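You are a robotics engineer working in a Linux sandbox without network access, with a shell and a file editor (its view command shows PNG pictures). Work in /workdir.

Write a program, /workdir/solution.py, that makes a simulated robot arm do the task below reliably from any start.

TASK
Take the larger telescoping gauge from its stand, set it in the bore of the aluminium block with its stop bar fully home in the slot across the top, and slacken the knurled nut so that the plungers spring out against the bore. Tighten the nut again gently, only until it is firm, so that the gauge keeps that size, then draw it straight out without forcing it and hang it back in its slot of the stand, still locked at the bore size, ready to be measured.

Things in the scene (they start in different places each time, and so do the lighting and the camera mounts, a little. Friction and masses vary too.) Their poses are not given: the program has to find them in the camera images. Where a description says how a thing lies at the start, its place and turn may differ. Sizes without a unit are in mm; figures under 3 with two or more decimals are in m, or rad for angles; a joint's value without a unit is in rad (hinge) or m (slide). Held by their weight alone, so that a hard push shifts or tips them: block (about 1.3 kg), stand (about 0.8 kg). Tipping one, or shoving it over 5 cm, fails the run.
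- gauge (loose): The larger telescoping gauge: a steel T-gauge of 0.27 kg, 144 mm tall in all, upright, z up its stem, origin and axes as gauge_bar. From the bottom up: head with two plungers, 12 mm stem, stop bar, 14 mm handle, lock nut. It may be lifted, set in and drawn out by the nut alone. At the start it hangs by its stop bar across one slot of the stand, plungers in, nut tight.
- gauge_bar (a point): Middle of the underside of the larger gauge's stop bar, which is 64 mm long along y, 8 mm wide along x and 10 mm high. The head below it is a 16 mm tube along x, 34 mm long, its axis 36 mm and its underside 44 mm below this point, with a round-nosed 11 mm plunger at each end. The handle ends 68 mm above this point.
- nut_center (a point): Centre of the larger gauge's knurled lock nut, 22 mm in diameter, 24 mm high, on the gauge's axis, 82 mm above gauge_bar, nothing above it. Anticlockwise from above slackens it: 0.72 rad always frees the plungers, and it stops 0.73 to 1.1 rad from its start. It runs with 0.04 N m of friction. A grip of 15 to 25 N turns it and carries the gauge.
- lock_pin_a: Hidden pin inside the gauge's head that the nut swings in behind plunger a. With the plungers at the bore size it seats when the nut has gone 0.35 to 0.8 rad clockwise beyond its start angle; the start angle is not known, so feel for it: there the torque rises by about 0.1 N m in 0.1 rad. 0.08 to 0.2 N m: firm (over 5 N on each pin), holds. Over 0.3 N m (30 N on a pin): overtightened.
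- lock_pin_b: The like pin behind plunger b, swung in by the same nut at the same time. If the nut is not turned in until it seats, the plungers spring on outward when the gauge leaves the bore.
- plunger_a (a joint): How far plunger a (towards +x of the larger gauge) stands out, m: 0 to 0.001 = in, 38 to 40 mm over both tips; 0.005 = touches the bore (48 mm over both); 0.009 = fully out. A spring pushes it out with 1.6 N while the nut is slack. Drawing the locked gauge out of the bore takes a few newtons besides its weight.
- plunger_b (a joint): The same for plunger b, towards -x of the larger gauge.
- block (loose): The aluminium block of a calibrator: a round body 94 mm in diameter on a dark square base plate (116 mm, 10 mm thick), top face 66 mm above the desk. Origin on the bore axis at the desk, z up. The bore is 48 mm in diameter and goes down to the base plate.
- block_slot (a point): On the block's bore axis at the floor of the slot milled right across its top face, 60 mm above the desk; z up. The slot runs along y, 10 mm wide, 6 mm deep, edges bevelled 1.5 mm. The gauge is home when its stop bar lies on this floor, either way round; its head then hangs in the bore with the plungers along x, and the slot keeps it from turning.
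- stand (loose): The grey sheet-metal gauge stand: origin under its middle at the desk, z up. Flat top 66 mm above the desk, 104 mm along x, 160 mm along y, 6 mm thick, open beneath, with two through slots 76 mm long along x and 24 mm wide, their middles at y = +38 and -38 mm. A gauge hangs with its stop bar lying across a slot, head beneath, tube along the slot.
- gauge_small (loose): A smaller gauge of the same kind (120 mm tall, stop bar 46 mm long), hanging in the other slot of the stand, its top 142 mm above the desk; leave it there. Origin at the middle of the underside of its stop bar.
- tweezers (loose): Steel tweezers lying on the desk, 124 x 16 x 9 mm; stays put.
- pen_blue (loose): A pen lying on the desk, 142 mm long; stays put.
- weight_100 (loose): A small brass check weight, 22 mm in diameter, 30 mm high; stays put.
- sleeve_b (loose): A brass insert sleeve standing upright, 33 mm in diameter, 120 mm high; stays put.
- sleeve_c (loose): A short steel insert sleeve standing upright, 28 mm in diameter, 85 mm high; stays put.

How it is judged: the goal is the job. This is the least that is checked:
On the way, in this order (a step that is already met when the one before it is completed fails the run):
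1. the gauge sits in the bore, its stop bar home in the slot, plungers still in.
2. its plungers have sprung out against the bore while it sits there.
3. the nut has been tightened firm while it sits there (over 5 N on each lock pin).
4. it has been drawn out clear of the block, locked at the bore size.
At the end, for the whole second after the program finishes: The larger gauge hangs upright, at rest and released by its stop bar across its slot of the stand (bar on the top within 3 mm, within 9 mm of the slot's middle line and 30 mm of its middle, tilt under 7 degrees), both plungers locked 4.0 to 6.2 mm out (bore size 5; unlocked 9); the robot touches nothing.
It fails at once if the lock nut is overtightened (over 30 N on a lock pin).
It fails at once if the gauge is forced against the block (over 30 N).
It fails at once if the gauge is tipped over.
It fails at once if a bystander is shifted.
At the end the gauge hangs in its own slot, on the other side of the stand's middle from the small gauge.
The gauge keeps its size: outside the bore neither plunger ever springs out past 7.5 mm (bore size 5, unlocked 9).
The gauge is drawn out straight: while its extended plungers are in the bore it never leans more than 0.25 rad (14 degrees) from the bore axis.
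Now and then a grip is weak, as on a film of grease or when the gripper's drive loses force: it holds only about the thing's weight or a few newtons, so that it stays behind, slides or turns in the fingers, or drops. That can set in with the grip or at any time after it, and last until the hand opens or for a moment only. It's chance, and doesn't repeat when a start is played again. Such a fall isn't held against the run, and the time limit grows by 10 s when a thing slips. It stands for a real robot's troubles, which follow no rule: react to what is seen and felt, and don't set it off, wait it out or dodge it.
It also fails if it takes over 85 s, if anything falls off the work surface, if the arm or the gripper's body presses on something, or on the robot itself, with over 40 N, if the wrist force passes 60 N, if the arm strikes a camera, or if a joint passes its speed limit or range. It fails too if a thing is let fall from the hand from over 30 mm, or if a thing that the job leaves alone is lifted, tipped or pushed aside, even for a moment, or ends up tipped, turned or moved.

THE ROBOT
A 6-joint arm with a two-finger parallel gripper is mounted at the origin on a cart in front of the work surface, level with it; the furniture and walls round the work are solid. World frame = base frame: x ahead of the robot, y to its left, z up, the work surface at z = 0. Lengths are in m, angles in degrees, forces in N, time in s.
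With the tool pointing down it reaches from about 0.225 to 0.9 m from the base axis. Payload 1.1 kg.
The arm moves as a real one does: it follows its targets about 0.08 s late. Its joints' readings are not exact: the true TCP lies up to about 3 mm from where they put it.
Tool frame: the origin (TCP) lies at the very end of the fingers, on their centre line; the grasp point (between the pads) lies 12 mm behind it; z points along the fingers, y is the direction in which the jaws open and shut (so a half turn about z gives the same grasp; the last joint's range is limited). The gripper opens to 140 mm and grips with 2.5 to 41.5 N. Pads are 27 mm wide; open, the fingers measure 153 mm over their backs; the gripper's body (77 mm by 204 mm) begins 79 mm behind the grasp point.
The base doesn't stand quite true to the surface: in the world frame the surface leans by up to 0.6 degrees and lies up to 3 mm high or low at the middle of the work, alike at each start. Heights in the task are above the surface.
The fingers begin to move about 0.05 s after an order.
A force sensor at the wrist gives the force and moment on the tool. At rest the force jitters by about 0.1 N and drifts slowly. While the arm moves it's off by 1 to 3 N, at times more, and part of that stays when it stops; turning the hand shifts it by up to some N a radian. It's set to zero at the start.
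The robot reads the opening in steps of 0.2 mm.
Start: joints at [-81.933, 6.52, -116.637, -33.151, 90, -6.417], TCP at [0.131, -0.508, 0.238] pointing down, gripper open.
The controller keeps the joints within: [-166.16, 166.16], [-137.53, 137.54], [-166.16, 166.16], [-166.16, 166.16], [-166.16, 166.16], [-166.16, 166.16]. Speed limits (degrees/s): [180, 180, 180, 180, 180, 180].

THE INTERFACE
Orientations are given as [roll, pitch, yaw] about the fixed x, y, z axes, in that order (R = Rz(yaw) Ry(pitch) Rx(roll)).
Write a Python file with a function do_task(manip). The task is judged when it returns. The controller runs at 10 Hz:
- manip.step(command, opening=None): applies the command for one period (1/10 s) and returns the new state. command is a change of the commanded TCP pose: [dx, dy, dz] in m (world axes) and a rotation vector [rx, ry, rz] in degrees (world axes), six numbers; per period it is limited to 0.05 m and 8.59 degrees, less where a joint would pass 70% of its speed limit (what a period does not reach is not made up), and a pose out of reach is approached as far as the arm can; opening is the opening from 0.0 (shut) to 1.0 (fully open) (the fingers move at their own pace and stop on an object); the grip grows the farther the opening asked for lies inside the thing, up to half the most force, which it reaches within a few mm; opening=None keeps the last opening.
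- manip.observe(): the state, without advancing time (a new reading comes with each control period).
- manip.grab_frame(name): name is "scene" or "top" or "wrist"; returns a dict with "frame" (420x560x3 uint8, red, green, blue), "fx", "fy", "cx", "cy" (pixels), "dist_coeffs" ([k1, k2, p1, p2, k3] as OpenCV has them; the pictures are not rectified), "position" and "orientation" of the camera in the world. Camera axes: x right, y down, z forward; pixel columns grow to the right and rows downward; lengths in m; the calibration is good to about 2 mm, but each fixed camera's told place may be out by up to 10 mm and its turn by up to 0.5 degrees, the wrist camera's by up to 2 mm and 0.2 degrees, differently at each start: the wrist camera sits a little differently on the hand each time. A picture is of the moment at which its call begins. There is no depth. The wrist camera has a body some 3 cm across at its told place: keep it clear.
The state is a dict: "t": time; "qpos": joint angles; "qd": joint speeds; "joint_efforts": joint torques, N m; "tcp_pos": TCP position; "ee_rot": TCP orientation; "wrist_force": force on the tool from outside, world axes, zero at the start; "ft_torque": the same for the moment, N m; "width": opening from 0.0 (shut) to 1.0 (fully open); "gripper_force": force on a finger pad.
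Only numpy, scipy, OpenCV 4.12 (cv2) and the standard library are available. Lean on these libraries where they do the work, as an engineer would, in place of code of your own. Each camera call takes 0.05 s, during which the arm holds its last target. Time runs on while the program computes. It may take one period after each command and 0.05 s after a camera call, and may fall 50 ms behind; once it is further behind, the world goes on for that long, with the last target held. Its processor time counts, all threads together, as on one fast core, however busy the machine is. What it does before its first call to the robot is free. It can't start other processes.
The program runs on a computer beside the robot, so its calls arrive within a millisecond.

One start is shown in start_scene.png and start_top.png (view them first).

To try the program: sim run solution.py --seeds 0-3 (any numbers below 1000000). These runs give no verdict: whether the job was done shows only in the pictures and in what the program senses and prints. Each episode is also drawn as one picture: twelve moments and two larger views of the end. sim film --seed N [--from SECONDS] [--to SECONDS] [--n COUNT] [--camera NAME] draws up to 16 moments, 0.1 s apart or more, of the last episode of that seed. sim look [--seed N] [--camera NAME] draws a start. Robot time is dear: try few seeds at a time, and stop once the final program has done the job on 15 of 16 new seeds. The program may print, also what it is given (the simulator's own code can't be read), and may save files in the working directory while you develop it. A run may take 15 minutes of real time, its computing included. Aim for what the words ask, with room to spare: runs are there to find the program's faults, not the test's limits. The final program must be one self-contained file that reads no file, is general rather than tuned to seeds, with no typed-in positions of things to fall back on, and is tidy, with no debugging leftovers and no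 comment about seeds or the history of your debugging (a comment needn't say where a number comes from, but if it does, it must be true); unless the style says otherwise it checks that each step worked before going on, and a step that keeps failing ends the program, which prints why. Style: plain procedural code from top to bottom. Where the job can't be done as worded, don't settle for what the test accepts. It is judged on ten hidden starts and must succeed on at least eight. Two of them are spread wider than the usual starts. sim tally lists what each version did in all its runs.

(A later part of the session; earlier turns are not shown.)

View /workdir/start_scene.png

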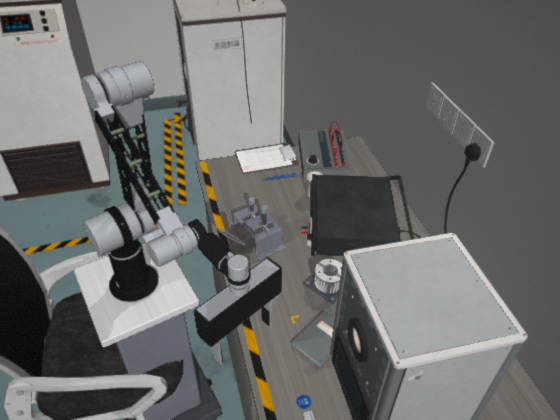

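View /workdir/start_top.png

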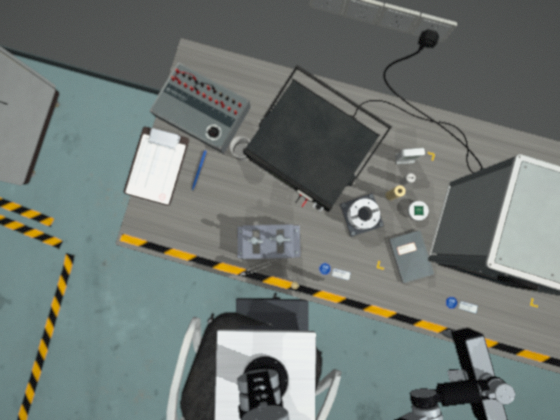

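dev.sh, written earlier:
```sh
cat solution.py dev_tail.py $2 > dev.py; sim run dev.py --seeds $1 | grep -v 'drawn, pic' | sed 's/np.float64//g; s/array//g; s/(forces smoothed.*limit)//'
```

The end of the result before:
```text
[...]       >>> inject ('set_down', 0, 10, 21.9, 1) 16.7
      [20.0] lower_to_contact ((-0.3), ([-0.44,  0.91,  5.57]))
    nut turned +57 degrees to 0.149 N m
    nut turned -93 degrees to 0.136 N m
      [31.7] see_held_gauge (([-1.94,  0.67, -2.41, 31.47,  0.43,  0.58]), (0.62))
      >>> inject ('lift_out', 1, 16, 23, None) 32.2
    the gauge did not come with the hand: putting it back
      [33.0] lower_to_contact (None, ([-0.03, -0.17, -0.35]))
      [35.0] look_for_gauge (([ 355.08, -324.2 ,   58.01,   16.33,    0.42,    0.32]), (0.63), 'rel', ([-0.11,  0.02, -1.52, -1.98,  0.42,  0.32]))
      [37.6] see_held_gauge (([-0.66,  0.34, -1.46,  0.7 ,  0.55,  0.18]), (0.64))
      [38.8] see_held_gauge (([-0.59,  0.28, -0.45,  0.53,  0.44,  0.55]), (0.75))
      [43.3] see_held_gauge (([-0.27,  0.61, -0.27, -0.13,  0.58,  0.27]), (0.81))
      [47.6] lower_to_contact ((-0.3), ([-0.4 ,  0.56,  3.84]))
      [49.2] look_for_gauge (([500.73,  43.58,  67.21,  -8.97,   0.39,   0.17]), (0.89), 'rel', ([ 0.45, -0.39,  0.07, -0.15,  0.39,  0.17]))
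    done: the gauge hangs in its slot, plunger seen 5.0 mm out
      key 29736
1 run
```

```bash
cd /workdir; (cat inj.py; echo "FAULTS=[('carry_to',0,12,22.5,1),('carry_to',1,12,22.5,1)]") > i6.py; sh dev.sh 39 i6.py; ls -t pics | head -1
```

```text
seed 39: ran (22.74 s, 0.54 s of it while the program computed)
  peaks : {'wrist_N': 4.6, 'joint_speed': 0.42}
  printed:
      [5.2] locate_block (([ 537.66, -329.23,   58.64,    1.49,    0.  ,    0.  ]), ([0.44, 0.83, 0.  ]))
      [8.0] locate_stand (([529.07, 107.59,  69.46, -17.86,   0.  ,   0.  ]), (0.83))
      [8.7] look_for_gauge (([522.45, 108.55,  69.12, -23.09,   0.4 ,   0.36]), (0.82), 'rel', ([-0.6 ,  0.07, -0.34,  0.78,  0.4 ,  0.36]))
      [11.0] see_held_gauge (([-1.42,  0.63, -3.52,  0.23,  0.35,  0.2 ]), (0.83))
      [12.2] see_held_gauge (([-1.42,  0.73, -3.39,  0.26,  0.44,  0.26]), (0.82))
      >>> inject ('carry_to', 0, 12, 22.5, 1) 14.7
      [16.7] see_held_gauge (None, (0.82))
      [16.9] lower_to_contact (None, ([-0.21,  0.18, -0.09]))
      [18.6] look_for_gauge (None, (0.24), 'rel', None)
      [21.4] look_for_gauge (None, (0.24), 'rel', None)
    stopped: the gauge is neither in the stand nor in the block
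      weak [(15.2, 0.0), (15.3, 0.0), (15.4, 0.0)] 18
      key 34249
1 run
film_29_39.png
```

View /workdir/pics/film_29_39.png

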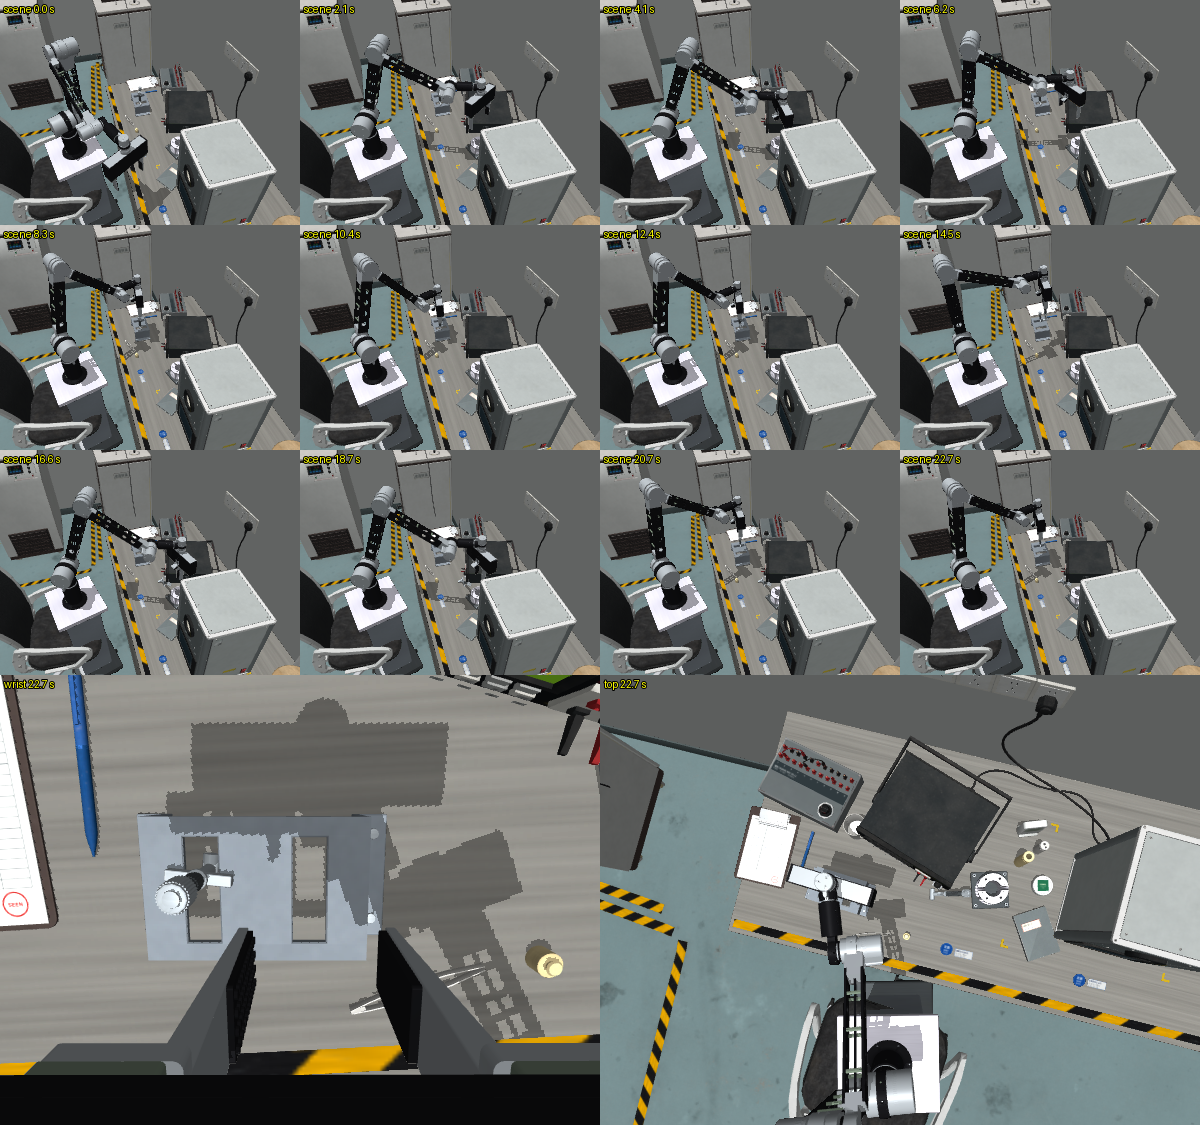

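```bash
cd /workdir; sed -n '/^# -* motion/,$p' solution.py; awk 'length>120' solution.py
```

```text
# ---------------------------------------------------------------- motion

def step(change=(0, 0, 0), turn=0.0):
    """One control period; arm.pos and arm.yaw follow what is asked of the hand."""
    arm.pos = arm.pos + change
    arm.yaw += turn
    return send(change, turn)


def send(change, turn):
    arm.state = arm.manip.step(np.r_[change, 0, 0, turn], arm.opening)
    return arm.state


def rest(periods):
    return [step() for _ in range(periods)]


def force_z(states):
    return np.mean([state["wrist_force"][2] for state in states])


def torque_z(states):
    return np.mean([state["ft_torque"][2] for state in states])


def move(pos, yaw, speed=0.3):
    """A smooth straight move with the given top speed."""
    path, turn = pos - arm.pos, yaw - arm.yaw
    periods = int(np.ceil(max(4, 15 * np.linalg.norm(path) / speed, 15 * abs(turn) / 75)))
    share = np.linspace(0, 1, periods + 1)
    for part in np.diff(share ** 2 * (3 - 2 * share)):
        step(path * part, turn * part)


def settle():
    """Come to rest, and make up for what the controller has left out of a move."""
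    state = rest(2)[-1]
    miss, miss_yaw = arm.pos - state["tcp_pos"], (arm.yaw - state["ee_rot"][2] + 180) % 360 - 180
    if np.linalg.norm(miss) > 3 * MM or abs(miss_yaw) > 0.5:
        for _ in range(3):
            send(miss / 3, miss_yaw / 3)
        rest(2)
    step()


def step_plumb(rise):
    """A step up or down that steers back onto the vertical through arm.pos."""
    miss = arm.pos - arm.state["tcp_pos"]
    arm.pos = arm.pos + rise * UP
    return send(np.r_[np.clip(0.25 * miss[:2], -0.3 * MM, 0.3 * MM), rise], 0)


def travel(pos, yaw, height):
    """Go up to a safe height, across, and down."""
    if arm.pos[2] < height - 5 * MM:
        move(np.r_[arm.pos[:2], height], arm.yaw)
    move(np.r_[pos[:2], max(height, pos[2])], yaw, 0.42)
    if pos[2] < height:
        move(pos, yaw, 0.2)
    settle()


def nut_in_hand():
    return 19 * MM < arm.state["width"] * FULL_OPENING < 25 * MM


def grip_is_good():
    return nut_in_hand() and arm.state["gripper_force"] > GOOD_GRIP


def close_hand():
    arm.opening = SHUT
    rest(5)


def open_hand():
    arm.opening = OPEN
    rest(4)


def lower_to_contact(expected):
    """Lower the held gauge, slowly near the expected TCP height. Returns the height of contact.

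    The last readings before contact give the zero of the torque on the nut.
    """
    hanging = rest(2)
    free = force_z(hanging)
    while nut_in_hand() and arm.state["tcp_pos"][2] > expected - 6 * MM:
        left = arm.pos[2] - expected
        pace = np.clip((left - 7 * MM) / 2, 0.7 * MM, 3 * MM)
        push = step_plumb(-pace)["wrist_force"][2] - free
        if push < TOUCH / 2:
            hanging.append(arm.state)
            arm.free_torque = torque_z(hanging[-12:])
        if push > TOUCH + pace / MM:
            height = arm.state["tcp_pos"][2]
            step((pace - 0.7 * MM) * UP)
            if force_z(rest(2)) - free > TOUCH / 2:
                return height
    return None


# ---------------------------------------------------------------- finding the things

def locate_block(rough):
    """The gauge's seat in the block. Two views, the hand turned, also calibrate the camera."""
    over = rough[:3] + 0.11 * UP
    for attempt in range(TRIES):
        poses, rows = [], []
        for turn in (-40, 50):
            travel(over, azimuth(over) + turn + 15 * attempt, arm.pos[2])
            view = wrist_view()
            poses.append(see_block(view, rough))
            rows.append(np.c_[np.eye(2), -turn_by(view["yaw"]).as_matrix()[:2, :2]])
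        if all(pose is not None for pose in poses):
            first, second = poses
            x, y, *shift = np.linalg.solve(np.vstack(rows), np.r_[first[:2], second[:2]])
            other_yaw = half_turn_nearest(second[3], first[3])
            if np.hypot(*shift) < 6 * MM and abs(other_yaw - first[3]) < 2:
                arm.camera_shift = np.r_[shift, 0]
                return np.array([x, y, (first[2] + second[2]) / 2 - SLOT_DEPTH, (first[3] + other_yaw) / 2, 0, 0])
    raise Stop("the wrist camera cannot make out the block")


def locate_stand(rough):
    """The seat in the middle of the larger gauge's slot, and where that gauge hangs."""
    for turn in (0, 25, -25, 50):
        travel(rough[:3] + 0.155 * UP, half_turn_nearest(rough[3], azimuth(rough)) + turn, HAND_HEIGHT)
        view = wrist_view()
        _, stand = search(view, STAND, rough, grid(span(28, 2), span(28, 2), [0]), span(10, 2))
        stand, share = refine(view, STAND, stand, [5, 5, 5, 3, 0.01, 0.01], (4, 2.5, 1.5))
        seats = [shifted(stand, [0, y * MM, 0]) for y in (38, -38)]
        found = [search(view, GAUGE, seat, grid(span(24, 1), span(6, 1), [0]), span(12, 3)) for seat in seats]
        scores = [score for score, _ in found]
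        if share > 0.5 and max(scores) > min(scores) + 0.08:
            return seats[np.argmax(scores)], found[np.argmax(scores)][1]
    raise Stop("the wrist camera cannot make out the stand with the larger gauge")


def look_for_gauge(near, wide):
    """From above with the hand open, find the resting gauge close to a pose or widely round it."""
    yaw = half_turn_nearest(near[3], azimuth(near))
    if wide:
        height, offsets, yaws = 0.135, grid(span(22, 1), span(8, 1), np.arange(0, 25, 3)), span(88, 4)
    else:
        height, offsets, yaws = 0.112, grid(span(4, 0.5), span(4, 0.5), [0]), span(8, 2)
    over = near[:3] + height * UP
    travel(over, yaw, over[2] if np.linalg.norm((over - arm.pos)[:2]) < 60 * MM else HAND_HEIGHT)
    return see_gauge(wrist_view(), near, offsets, yaws, 2.0 if wide else 0.5)


def see_held_gauge():
    """The held gauge's pose (None if lost), allowing for its having slid or turned, and the view."""
    view = wrist_view()
    if not nut_in_hand():
        return None, view
    near = np.r_[view["tcp"] - arm.reach * UP, view["yaw"] + arm.twist, 0, 0]
    offsets = grid(span(2, 0.5), span(2, 0.5), np.arange(-32, 8))
    return see_gauge(view, near, offsets, span(88, 4), 2.0), view


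def slide_in_hand(gauge, view):
    return view["tcp"][2] - gauge[2] - arm.reach


def twist_in_hand(gauge, view):
    return half_turn_nearest(gauge[3] - view["yaw"], 0)


# ---------------------------------------------------------------- handling the gauge

def grasp(gauge):
    """Come down round the nut and grip it, jaws along the stop bar.

    Notes how it is held: gauge_bar lies arm.reach below the TCP, turned by arm.twist.
    """
    goal = gauge[:3] + axes(gauge).apply(NUT_HEIGHT * UP) + (GRASP_HEIGHT - NUT_HEIGHT) * UP
    move(np.r_[goal[:2], arm.pos[2]], half_turn_nearest(gauge[3], arm.yaw), 0.1)
    free = force_z(rest(1))
    while arm.pos[2] > goal[2] + 0.1 * MM:
        left = arm.pos[2] - goal[2]
        if step_plumb(-min(left, np.clip(left / 2, 1.5 * MM, 6 * MM)))["wrist_force"][2] - free > 10:
            return False
    step_plumb(0)
    close_hand()
    arm.reach, arm.twist = GRASP_HEIGHT, 0.0
    gauge, view = see_held_gauge()
    if gauge is None or not grip_is_good():
        return False
    arm.reach = view["tcp"][2] - gauge[2]
    return abs(arm.reach - GRASP_HEIGHT) < 8 * MM


def grasp_again(*seats):
    """Let go, find the gauge at one of the seats and grip it afresh. Returns that seat."""
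    for _ in range(TRIES):
        open_hand()
        for seat in seats:
            gauge = look_for_gauge(seat, wide=True)
            if gauge is not None:
                break
        else:
            raise Stop("the gauge is neither in the stand nor in the block")
        if grasp(gauge):
            return seat
    raise Stop("no firm grip on the nut")


def raise_by(height):
    """Draw the gauge straight up. False as soon as it sticks or leaves the fingers."""
    goal, pace = arm.pos[2] + height, 0.0
    while arm.pos[2] < goal - 0.1 * MM:
        left = goal - arm.pos[2]
        pace = min(pace + 0.7 * MM, 5 * MM, max(left / 2, 1.5 * MM), left)
        if step_plumb(pace)["wrist_force"][2] < -MAX_PULL or not nut_in_hand():
            return False
    return True


def lift_out(seat):
    """Lift the gauge clear of its seat, checking the hold while its head is still guided."""
    slide = 0.0
    if raise_by(24 * MM):
        step()
        gauge, view = see_held_gauge()
        if gauge is not None:
            slide, arm.twist = slide_in_hand(gauge, view), twist_in_hand(gauge, view)
            if slide < SLID and grip_is_good() and raise_by(seat[2] + HEAD_CLEAR - gauge[2]):
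                return True
    print("the gauge did not come with the hand: putting it back")
    lower_to_contact(seat[2] + arm.reach + slide)
    return False


def carry_to(seat):
    yaw = half_turn_nearest(seat[3] - arm.twist, azimuth(seat))
    travel(seat[:3] + (HEAD_CLEAR + arm.reach) * UP, yaw, CARRY_HEIGHT)


def set_down(seat):
    """Line the held gauge up over a seat and lower it. True if it is felt to land fully home."""
    for nudge in (0, 0, 3.5, -3.5):
        gauge, view = see_held_gauge()
        if gauge is None:
            lower_to_contact(seat[2] + arm.reach)
            return False
        turn = half_turn_nearest(seat[3], gauge[3]) - gauge[3] + nudge
        goal = seat[:3] - turn_by(turn).apply(gauge[:3] - view["tcp"])
        move(np.r_[goal[:2], arm.pos[2]], arm.yaw + turn, 0.05)
        height = lower_to_contact(goal[2])
        if height is None or not grip_is_good() or slide_in_hand(gauge, view) > 2 * SLID:
            print("the gauge slipped on the way to its seat")
            return False
        if height - goal[2] < 2.5 * MM:
            return True
        print("the gauge landed %.1f mm above its seat" % ((height - goal[2]) / MM))
        raise_by(12 * MM)
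        step()
    raise Stop("the gauge will not go home in its seat")


def transfer(source, target):
    """Take the gripped gauge from one seat to the other. True if it is home and still well held."""
    for _ in range(TRIES):
        if lift_out(source):
            carry_to(target)
            return set_down(target)
        grasp_again(source)
    raise Stop("the gauge cannot be lifted out")


def seat_again(source, target):
    """After a slip: grip the gauge at whichever seat it is and set it down in the target."""
    if grasp_again(target, source) is source:
        return transfer(source, target)
    raise_by(12 * MM)
    step()
    return set_down(target)


# ---------------------------------------------------------------- the nut

def nut_torque(states, direction):
    """Torque put on the nut in a direction: +1 anticlockwise, -1 clockwise."""
    return direction * (arm.free_torque - torque_z(states))


def turn_nut(direction, torque, free_run, longest):
    """Turn fast through the free run (degrees), then by feel until the torque holds at rest."""
    turned = under_load = 0.0
    while turned < longest and grip_is_good() and direction * arm.state["qpos"][5] > -WRIST_LIMIT:
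        felt = nut_torque([arm.state], direction)
        pace = np.clip((torque + 0.02 - felt) / 0.09, 0.2, 1.2)
        if felt < 0.08 and turned < free_run:
            pace = max(pace, min(3.5, free_run - turned))
        turned += pace
        under_load += pace if felt > LEAST_FIRM else 0.0
        enough = torque if under_load < 4 else min(torque, LEAST_FIRM)
        if nut_torque([step(turn=direction * pace)], direction) > enough - 0.015:
            held = nut_torque(rest(4)[1:], direction)
            if held > enough:
                print("nut turned %+.0f degrees to %.3f N m" % (direction * turned, held))
                return True
    return False


def regrip_nut(seat):
    """Turn the open hand back in line with the stop bar, grip again and press the gauge home."""
    print("the nut turned in the fingers: gripping it again")
    open_hand()
    move(arm.pos, half_turn_nearest(seat[3], azimuth(seat)))
    free = force_z(rest(3)[1:])
    close_hand()
    for _ in range(7):
        if step(-0.5 * MM * UP)["wrist_force"][2] - free > TOUCH:
            break


def slacken(seat):
    """Turn the nut back to its stop, where the plungers are always free."""
    for attempt in range(TRIES):
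        if turn_nut(1, STOP_TORQUE, 0 if attempt else 38, 74):
            return
        regrip_nut(seat)
    raise Stop("the nut does not reach its slack stop")


def tighten(seat):
    """Turn the nut in until it is firm, then ease the torque off without backing it out."""
    for attempt in range(TRIES):
        if turn_nut(-1, FIRM_TORQUE, 0 if attempt else 55, 124):
            break
        regrip_nut(seat)
    else:
        raise Stop("the nut does not seat")
    for _ in range(20):
        felt = nut_torque([step()], -1)
        if felt < 0.025:
            break
        step(turn=np.clip(12 * felt, 0.3, 1.0))


# ---------------------------------------------------------------- the job

def take_from_stand(slot, rough_gauge):
    arm.opening = OPEN
    gauge = look_for_gauge(rough_gauge, wide=False)
    if gauge is None or not grasp(gauge):
        grasp_again(slot)
    slot[2] = arm.state["tcp_pos"][2] - arm.reach


def set_in_bore(slot, bore):
    if not transfer(slot, bore) and not any(seat_again(slot, bore) for _ in range(TRIES)):
        raise Stop("the gauge keeps slipping on the way into the bore")


def hang_back(bore, slot):
    """Draw the gauge out, hang it up and let go. Returns its pose as seen from above."""
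    transfer(bore, slot)
    for _ in range(TRIES):
        open_hand()
        gauge = look_for_gauge(slot, wide=False)
        if gauge is not None and np.abs(gauge[4:]).max() < 4:
            return gauge
        seat_again(bore, slot)
    raise Stop("the gauge does not hang properly in its slot")


def check_size(gauge):
    extension = plunger_extension(wrist_view(), gauge)
    if not 3.5 < extension < 7:
        raise Stop("the plunger is seen %.1f mm out, not at the bore size" % extension)
    print("done: the gauge hangs in its slot, plunger seen %.1f mm out" % extension)


def do_task(manip):
    arm.manip, arm.state = manip, manip.observe()
    arm.pos, arm.yaw = np.array(arm.state["tcp_pos"]), arm.state["ee_rot"][2]
    arm.opening, arm.camera_shift, arm.free_torque = 1.0, np.zeros(3), 0.0
    try:
        rough_block, rough_stand = survey()
        move(np.r_[0.7 * rough_block[:2], arm.pos[2]], arm.yaw, 0.4)
        bore = locate_block(rough_block)
        slot, rough_gauge = locate_stand(rough_stand)
        take_from_stand(slot, rough_gauge)
        set_in_bore(slot, bore)
        slacken(bore)
        tighten(bore)
        check_size(hang_back(bore, slot))
    except Stop as reason:
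        print("stopped:", reason)
```

```bash
cd /workdir; sed -i 's/        move(np.r_\[arm.pos\[:2\], height\], arm.yaw)$/        move(np.r_[arm.pos[:2], height], arm.yaw, 0.2)/' solution.py; grep -n "height\], arm.yaw" solution.py; sim run solution.py --seeds 1000-1007 | sed 's/(forces smoothed.*limit)//'
```

```text
356:        move(np.r_[arm.pos[:2], height], arm.yaw, 0.2)
seed 1000: ran (44.59 s, 0.59 s of it while the program computed)
  peaks : {'wrist_N': 7.78, 'joint_speed': 0.42}
  printed:
    nut turned +52 degrees to 0.165 N m
    nut turned -92 degrees to 0.131 N m
    done: the gauge hangs in its slot, plunger seen 5.2 mm out
seed 1001: ran (43.68 s, 0.48 s of it while the program computed)
  peaks : {'wrist_N': 8.68, 'joint_speed': 0.64}
  printed:
    nut turned +47 degrees to 0.162 N m
    nut turned -94 degrees to 0.142 N m
    done: the gauge hangs in its slot, plunger seen 5.0 mm out
seed 1002: ran (43.55 s, 0.45 s of it while the program computed)
  peaks : {'wrist_N': 9.26, 'joint_speed': 0.51}
  printed:
    nut turned +47 degrees to 0.142 N m
    nut turned -93 degrees to 0.140 N m
    done: the gauge hangs in its slot, plunger seen 5.0 mm out
seed 1003: ran (45.37 s, 1.07 s of it while the program computed)
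  peaks : {'wrist_N': 9.92, 'joint_speed': 0.48}
  printed:
    nut turned +54 degrees to 0.133 N m
    nut turned -93 degrees to 0.139 N m
    done: the gauge hangs in its slot, plunger seen 4.8 mm out
seed 1004: ran (44.56 s, 0.56 s of it while the program computed)
  peaks : {'wrist_N': 10.55, 'joint_speed': 0.4}
  printed:
    nut turned +49 degrees to 0.189 N m
    nut turned -93 degrees to 0.132 N m
    done: the gauge hangs in its slot, plunger seen 5.2 mm out
seed 1005: ran (45.65 s, 0.45 s of it while the program computed)
  peaks : {'wrist_N': 10.23, 'joint_speed': 0.58}
  printed:
    nut turned +63 degrees to 0.184 N m
    nut turned -93 degrees to 0.135 N m
    done: the gauge hangs in its slot, plunger seen 4.5 mm out
seed 1006: ran (46.15 s, 0.95 s of it while the program computed)
  peaks : {'wrist_N': 10.49, 'joint_speed': 0.42}
  printed:
    nut turned +46 degrees to 0.170 N m
    nut turned -93 degrees to 0.141 N m
    done: the gauge hangs in its slot, plunger seen 5.0 mm out
seed 1007: ran (46.05 s, 0.65 s of it while the program computed)
  peaks : {'wrist_N': 9.85, 'joint_speed': 0.48}
  printed:
    nut turned +60 degrees to 0.141 N m
    nut turned -91 degrees to 0.135 N m
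    done: the gauge hangs in its slot, plunger seen 5.2 mm out
seed 1000 drawn, picture: /workdir/pics/film_37_1000.png
seed 1001 drawn, picture: /workdir/pics/film_37_1001.png
seed 1002 drawn, picture: /workdir/pics/film_37_1002.png
seed 1003 drawn, picture: /workdir/pics/film_37_1003.png
seed 1004 drawn, picture: /workdir/pics/film_37_1004.png
seed 1005 drawn, picture: /workdir/pics/film_37_1005.png
seed 1006 drawn, picture: /workdir/pics/film_37_1006.png
seed 1007 drawn, picture: /workdir/pics/film_37_1007.png
8 run
```

```bash
cd /workdir; sim run solution.py --seeds 1008-1015 | sed 's/(forces smoothed.*limit)//'; python3 -c "
import cv2,glob,numpy as np
o=[]
for s in range(1000,1016):
    im=cv2.imread(sorted(glob.glob(f'pics/film_*_{s}.png'))[-1]); o.append(np.hstack([im[775:1035,170:430],cv2.resize(im[820:980,760:1080],(440,260))]))
cv2.imwrite('m.png',np.vstack([np.hstack(o[i:i+2]) for i in range(0,16,2)]))"
```

View /workdir/m.png

```text
seed 1008: ran (45.08 s, 0.78 s of it while the program computed)
  peaks : {'wrist_N': 8.71, 'joint_speed': 0.66}
  printed:
    nut turned +59 degrees to 0.153 N m
    nut turned -94 degrees to 0.152 N m
    done: the gauge hangs in its slot, plunger seen 4.5 mm out
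seed 1009: ran (43.52 s, 0.42 s of it while the program computed)
  peaks : {'wrist_N': 7.88, 'joint_speed': 0.41}
  printed:
    nut turned +55 degrees to 0.136 N m
    nut turned -93 degrees to 0.133 N m
    done: the gauge hangs in its slot, plunger seen 4.5 mm out
seed 1010: ran (47.73 s, 0.72 s of it while the program computed)
  peaks : {'wrist_N': 8.08, 'joint_speed': 0.53}
  printed:
    nut turned +64 degrees to 0.122 N m
    nut turned -92 degrees to 0.133 N m
    done: the gauge hangs in its slot, plunger seen 4.8 mm out
seed 1011: ran (46.28 s, 0.28 s of it while the program computed)
  peaks : {'wrist_N': 9.38, 'joint_speed': 0.42}
  printed:
    nut turned +62 degrees to 0.144 N m
    nut turned -92 degrees to 0.138 N m
    done: the gauge hangs in its slot, plunger seen 4.8 mm out
seed 1012: ran (44.38 s, 0.48 s of it while the program computed)
  peaks : {'wrist_N': 8.95, 'joint_speed': 0.56}
  printed:
    nut turned +59 degrees to 0.135 N m
    nut turned -93 degrees to 0.131 N m
    done: the gauge hangs in its slot, plunger seen 4.8 mm out
seed 1013: ran (43.83 s, 0.33 s of it while the program computed)
  peaks : {'wrist_N': 8.48, 'joint_speed': 0.42}
  printed:
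    nut turned +53 degrees to 0.169 N m
    nut turned -93 degrees to 0.131 N m
    done: the gauge hangs in its slot, plunger seen 4.8 mm out
seed 1014: ran (42.26 s, 0.26 s of it while the program computed)
  peaks : {'wrist_N': 6.5, 'joint_speed': 0.62}
  printed:
    nut turned +46 degrees to 0.135 N m
    nut turned -94 degrees to 0.138 N m
    done: the gauge hangs in its slot, plunger seen 5.2 mm out
seed 1015: ran (43.9 s, 0.3 s of it while the program computed)
  peaks : {'wrist_N': 8.76, 'joint_speed': 0.42}
  printed:
    nut turned +63 degrees to 0.157 N m
    nut turned -93 degrees to 0.130 N m
    done: the gauge hangs in its slot, plunger seen 5.5 mm out
seed 1008 drawn, picture: /workdir/pics/film_45_1008.png
seed 1009 drawn, picture: /workdir/pics/film_45_1009.png
seed 1010 drawn, picture: /workdir/pics/film_45_1010.png
seed 1011 drawn, picture: /workdir/pics/film_45_1011.png
seed 1012 drawn, picture: /workdir/pics/film_45_1012.png
seed 1013 drawn, picture: /workdir/pics/film_45_1013.png
seed 1014 drawn, picture: /workdir/pics/film_45_1014.png
seed 1015 drawn, picture: /workdir/pics/film_45_1015.png
8 run
```

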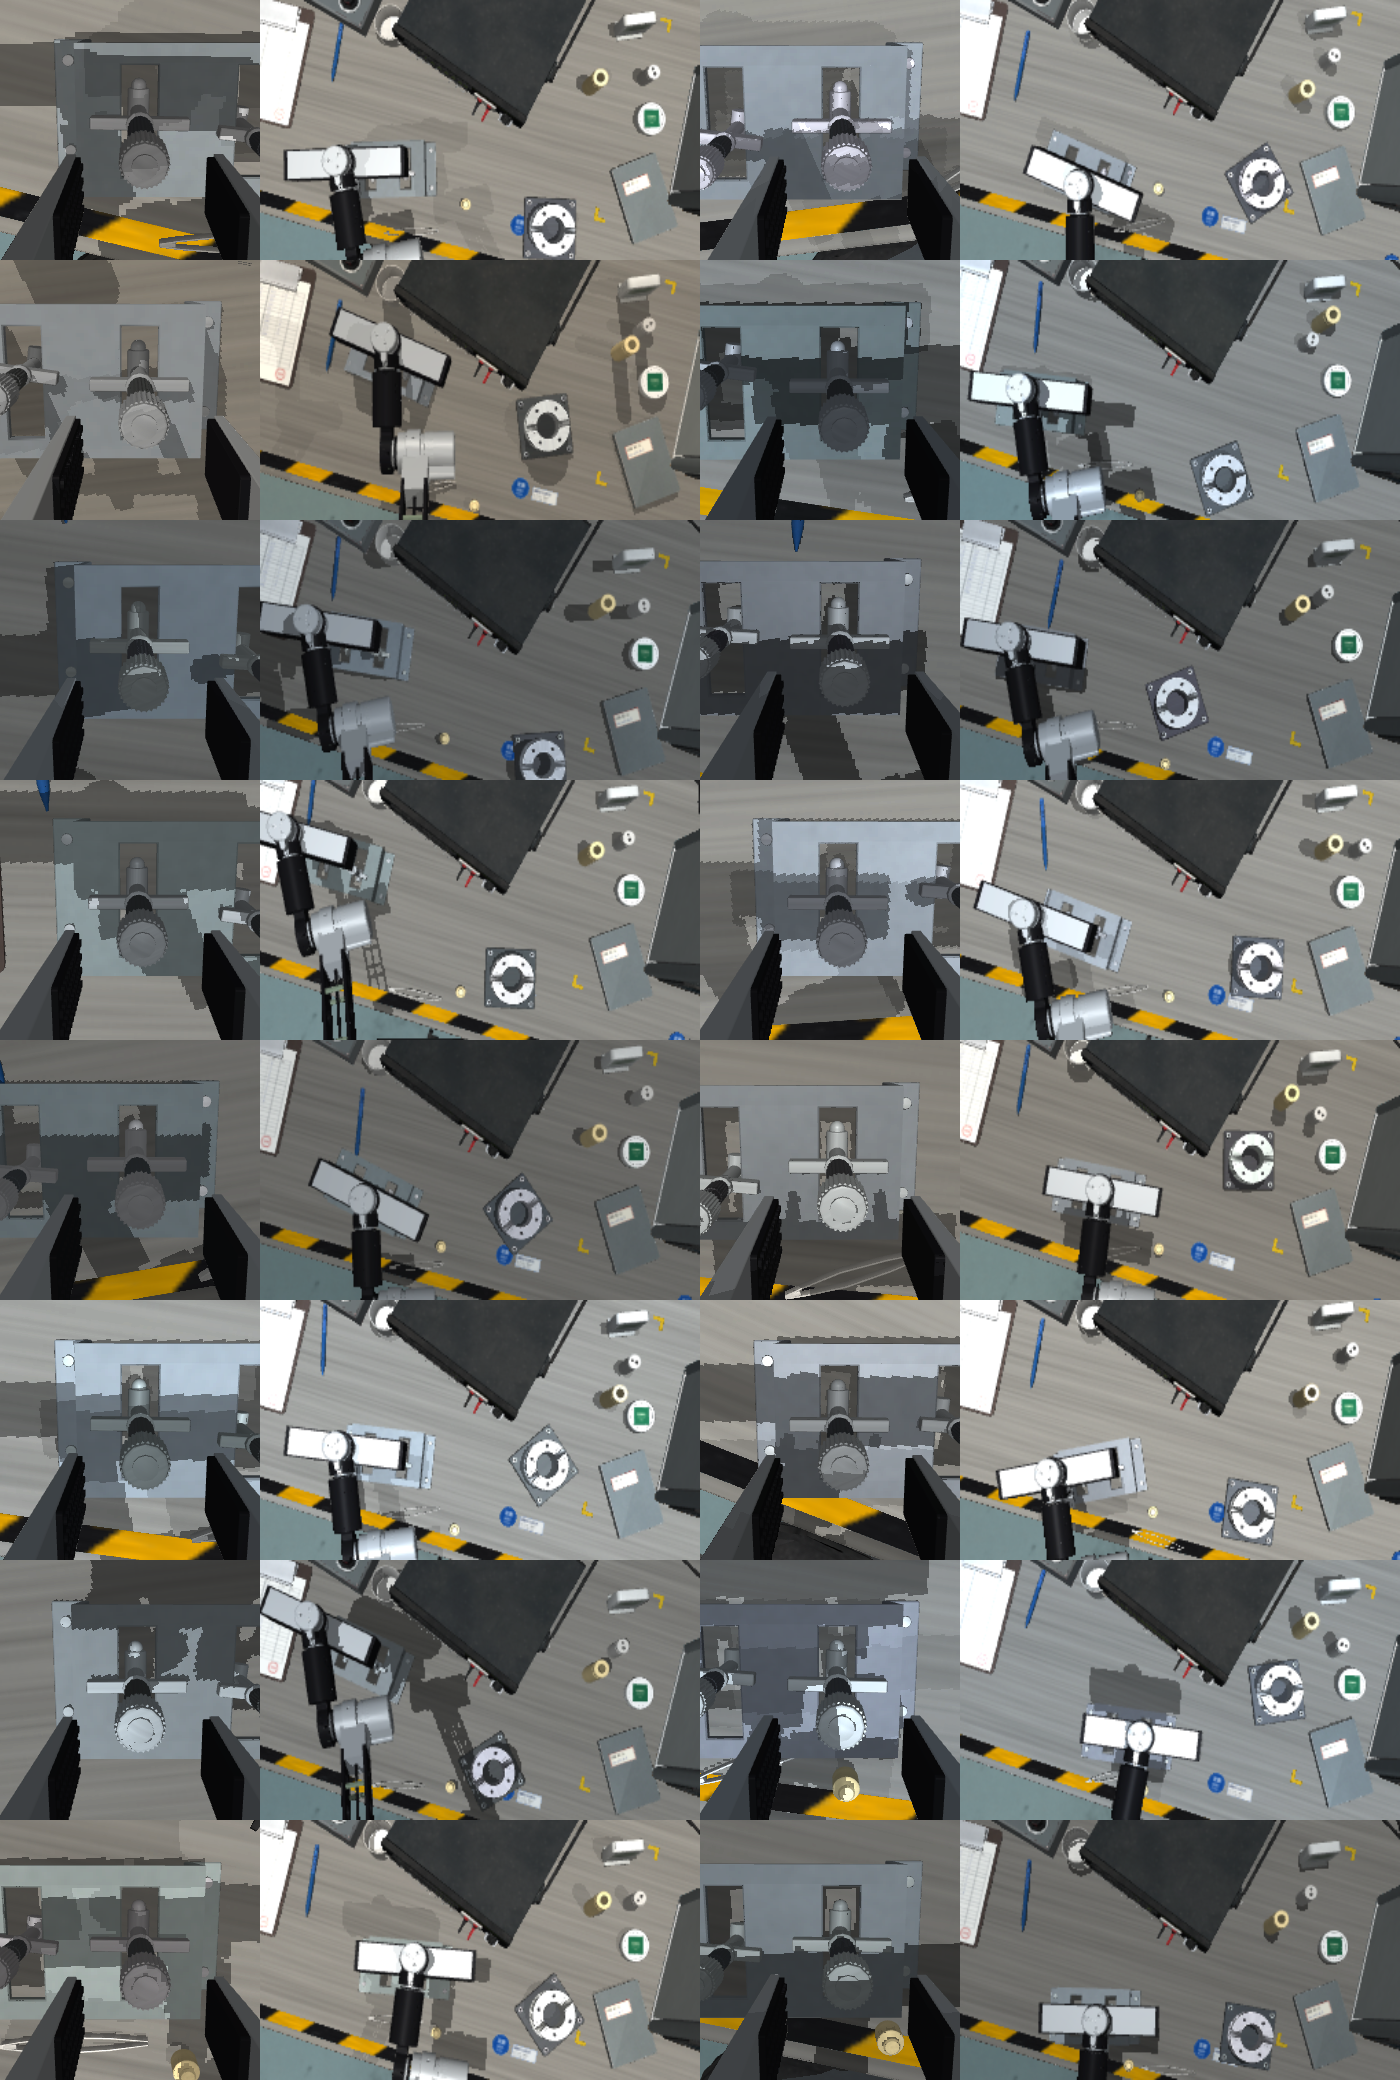

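```bash
cd /workdir; sim tally | tail -25; grep -n -i "seed\|pickle\|open(" solution.py
```

```text
versions 1-1: 2 runs
version 2, probe1.py: 3 runs, on seeds 0,23,45; peak wrist force 2 N, highest fall 0 mm, largest shift of a thing to be left alone 0 mm
version 3, probe1.py: 4 runs, on seeds 1,5,27,29; peak wrist force 2 N, highest fall 0 mm, largest shift of a thing to be left alone 0 mm
version 4, probe3.py: 2 runs, on seeds 0-1; peak wrist force 8 N, highest fall 0 mm, largest shift of a thing to be left alone 0 mm
version 5, dev.py: 4 runs, on seeds 2-5; peak wrist force 11 N, highest fall 1 mm, largest shift of a thing to be left alone 0 mm
version 6, dev.py: 8 runs, on seeds 6-13; peak wrist force 11 N, highest fall 0 mm, largest shift of a thing to be left alone 0 mm
version 7, dev.py: 1 runs, on seeds 14; peak wrist force 6 N, highest fall 0 mm, largest shift of a thing to be left alone 0 mm
version 8, dev.py: 1 runs, on seeds 27; peak wrist force 10 N, highest fall 1 mm, largest shift of a thing to be left alone 0 mm
version 9, dev.py: 1 runs, on seeds 22; peak wrist force 10 N, highest fall 18 mm, largest shift of a thing to be left alone 0 mm
version 10, dev.py: 1 runs, on seeds 14; peak wrist force 8 N, highest fall 0 mm, largest shift of a thing to be left alone 0 mm
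version 11, dev.py: 1 runs, on seeds 38; peak wrist force 9 N, highest fall 14 mm, largest shift of a thing to be left alone 0 mm
version 12, dev.py: 1 runs, on seeds 39; peak wrist force 5 N, highest fall 128 mm, largest shift of a thing to be left alone 0 mm
version 13, solution.py as it stands: 16 runs, on seeds 1000-1015; peak wrist force 11 N, highest fall 0 mm, largest shift of a thing to be left alone 0 mm
```

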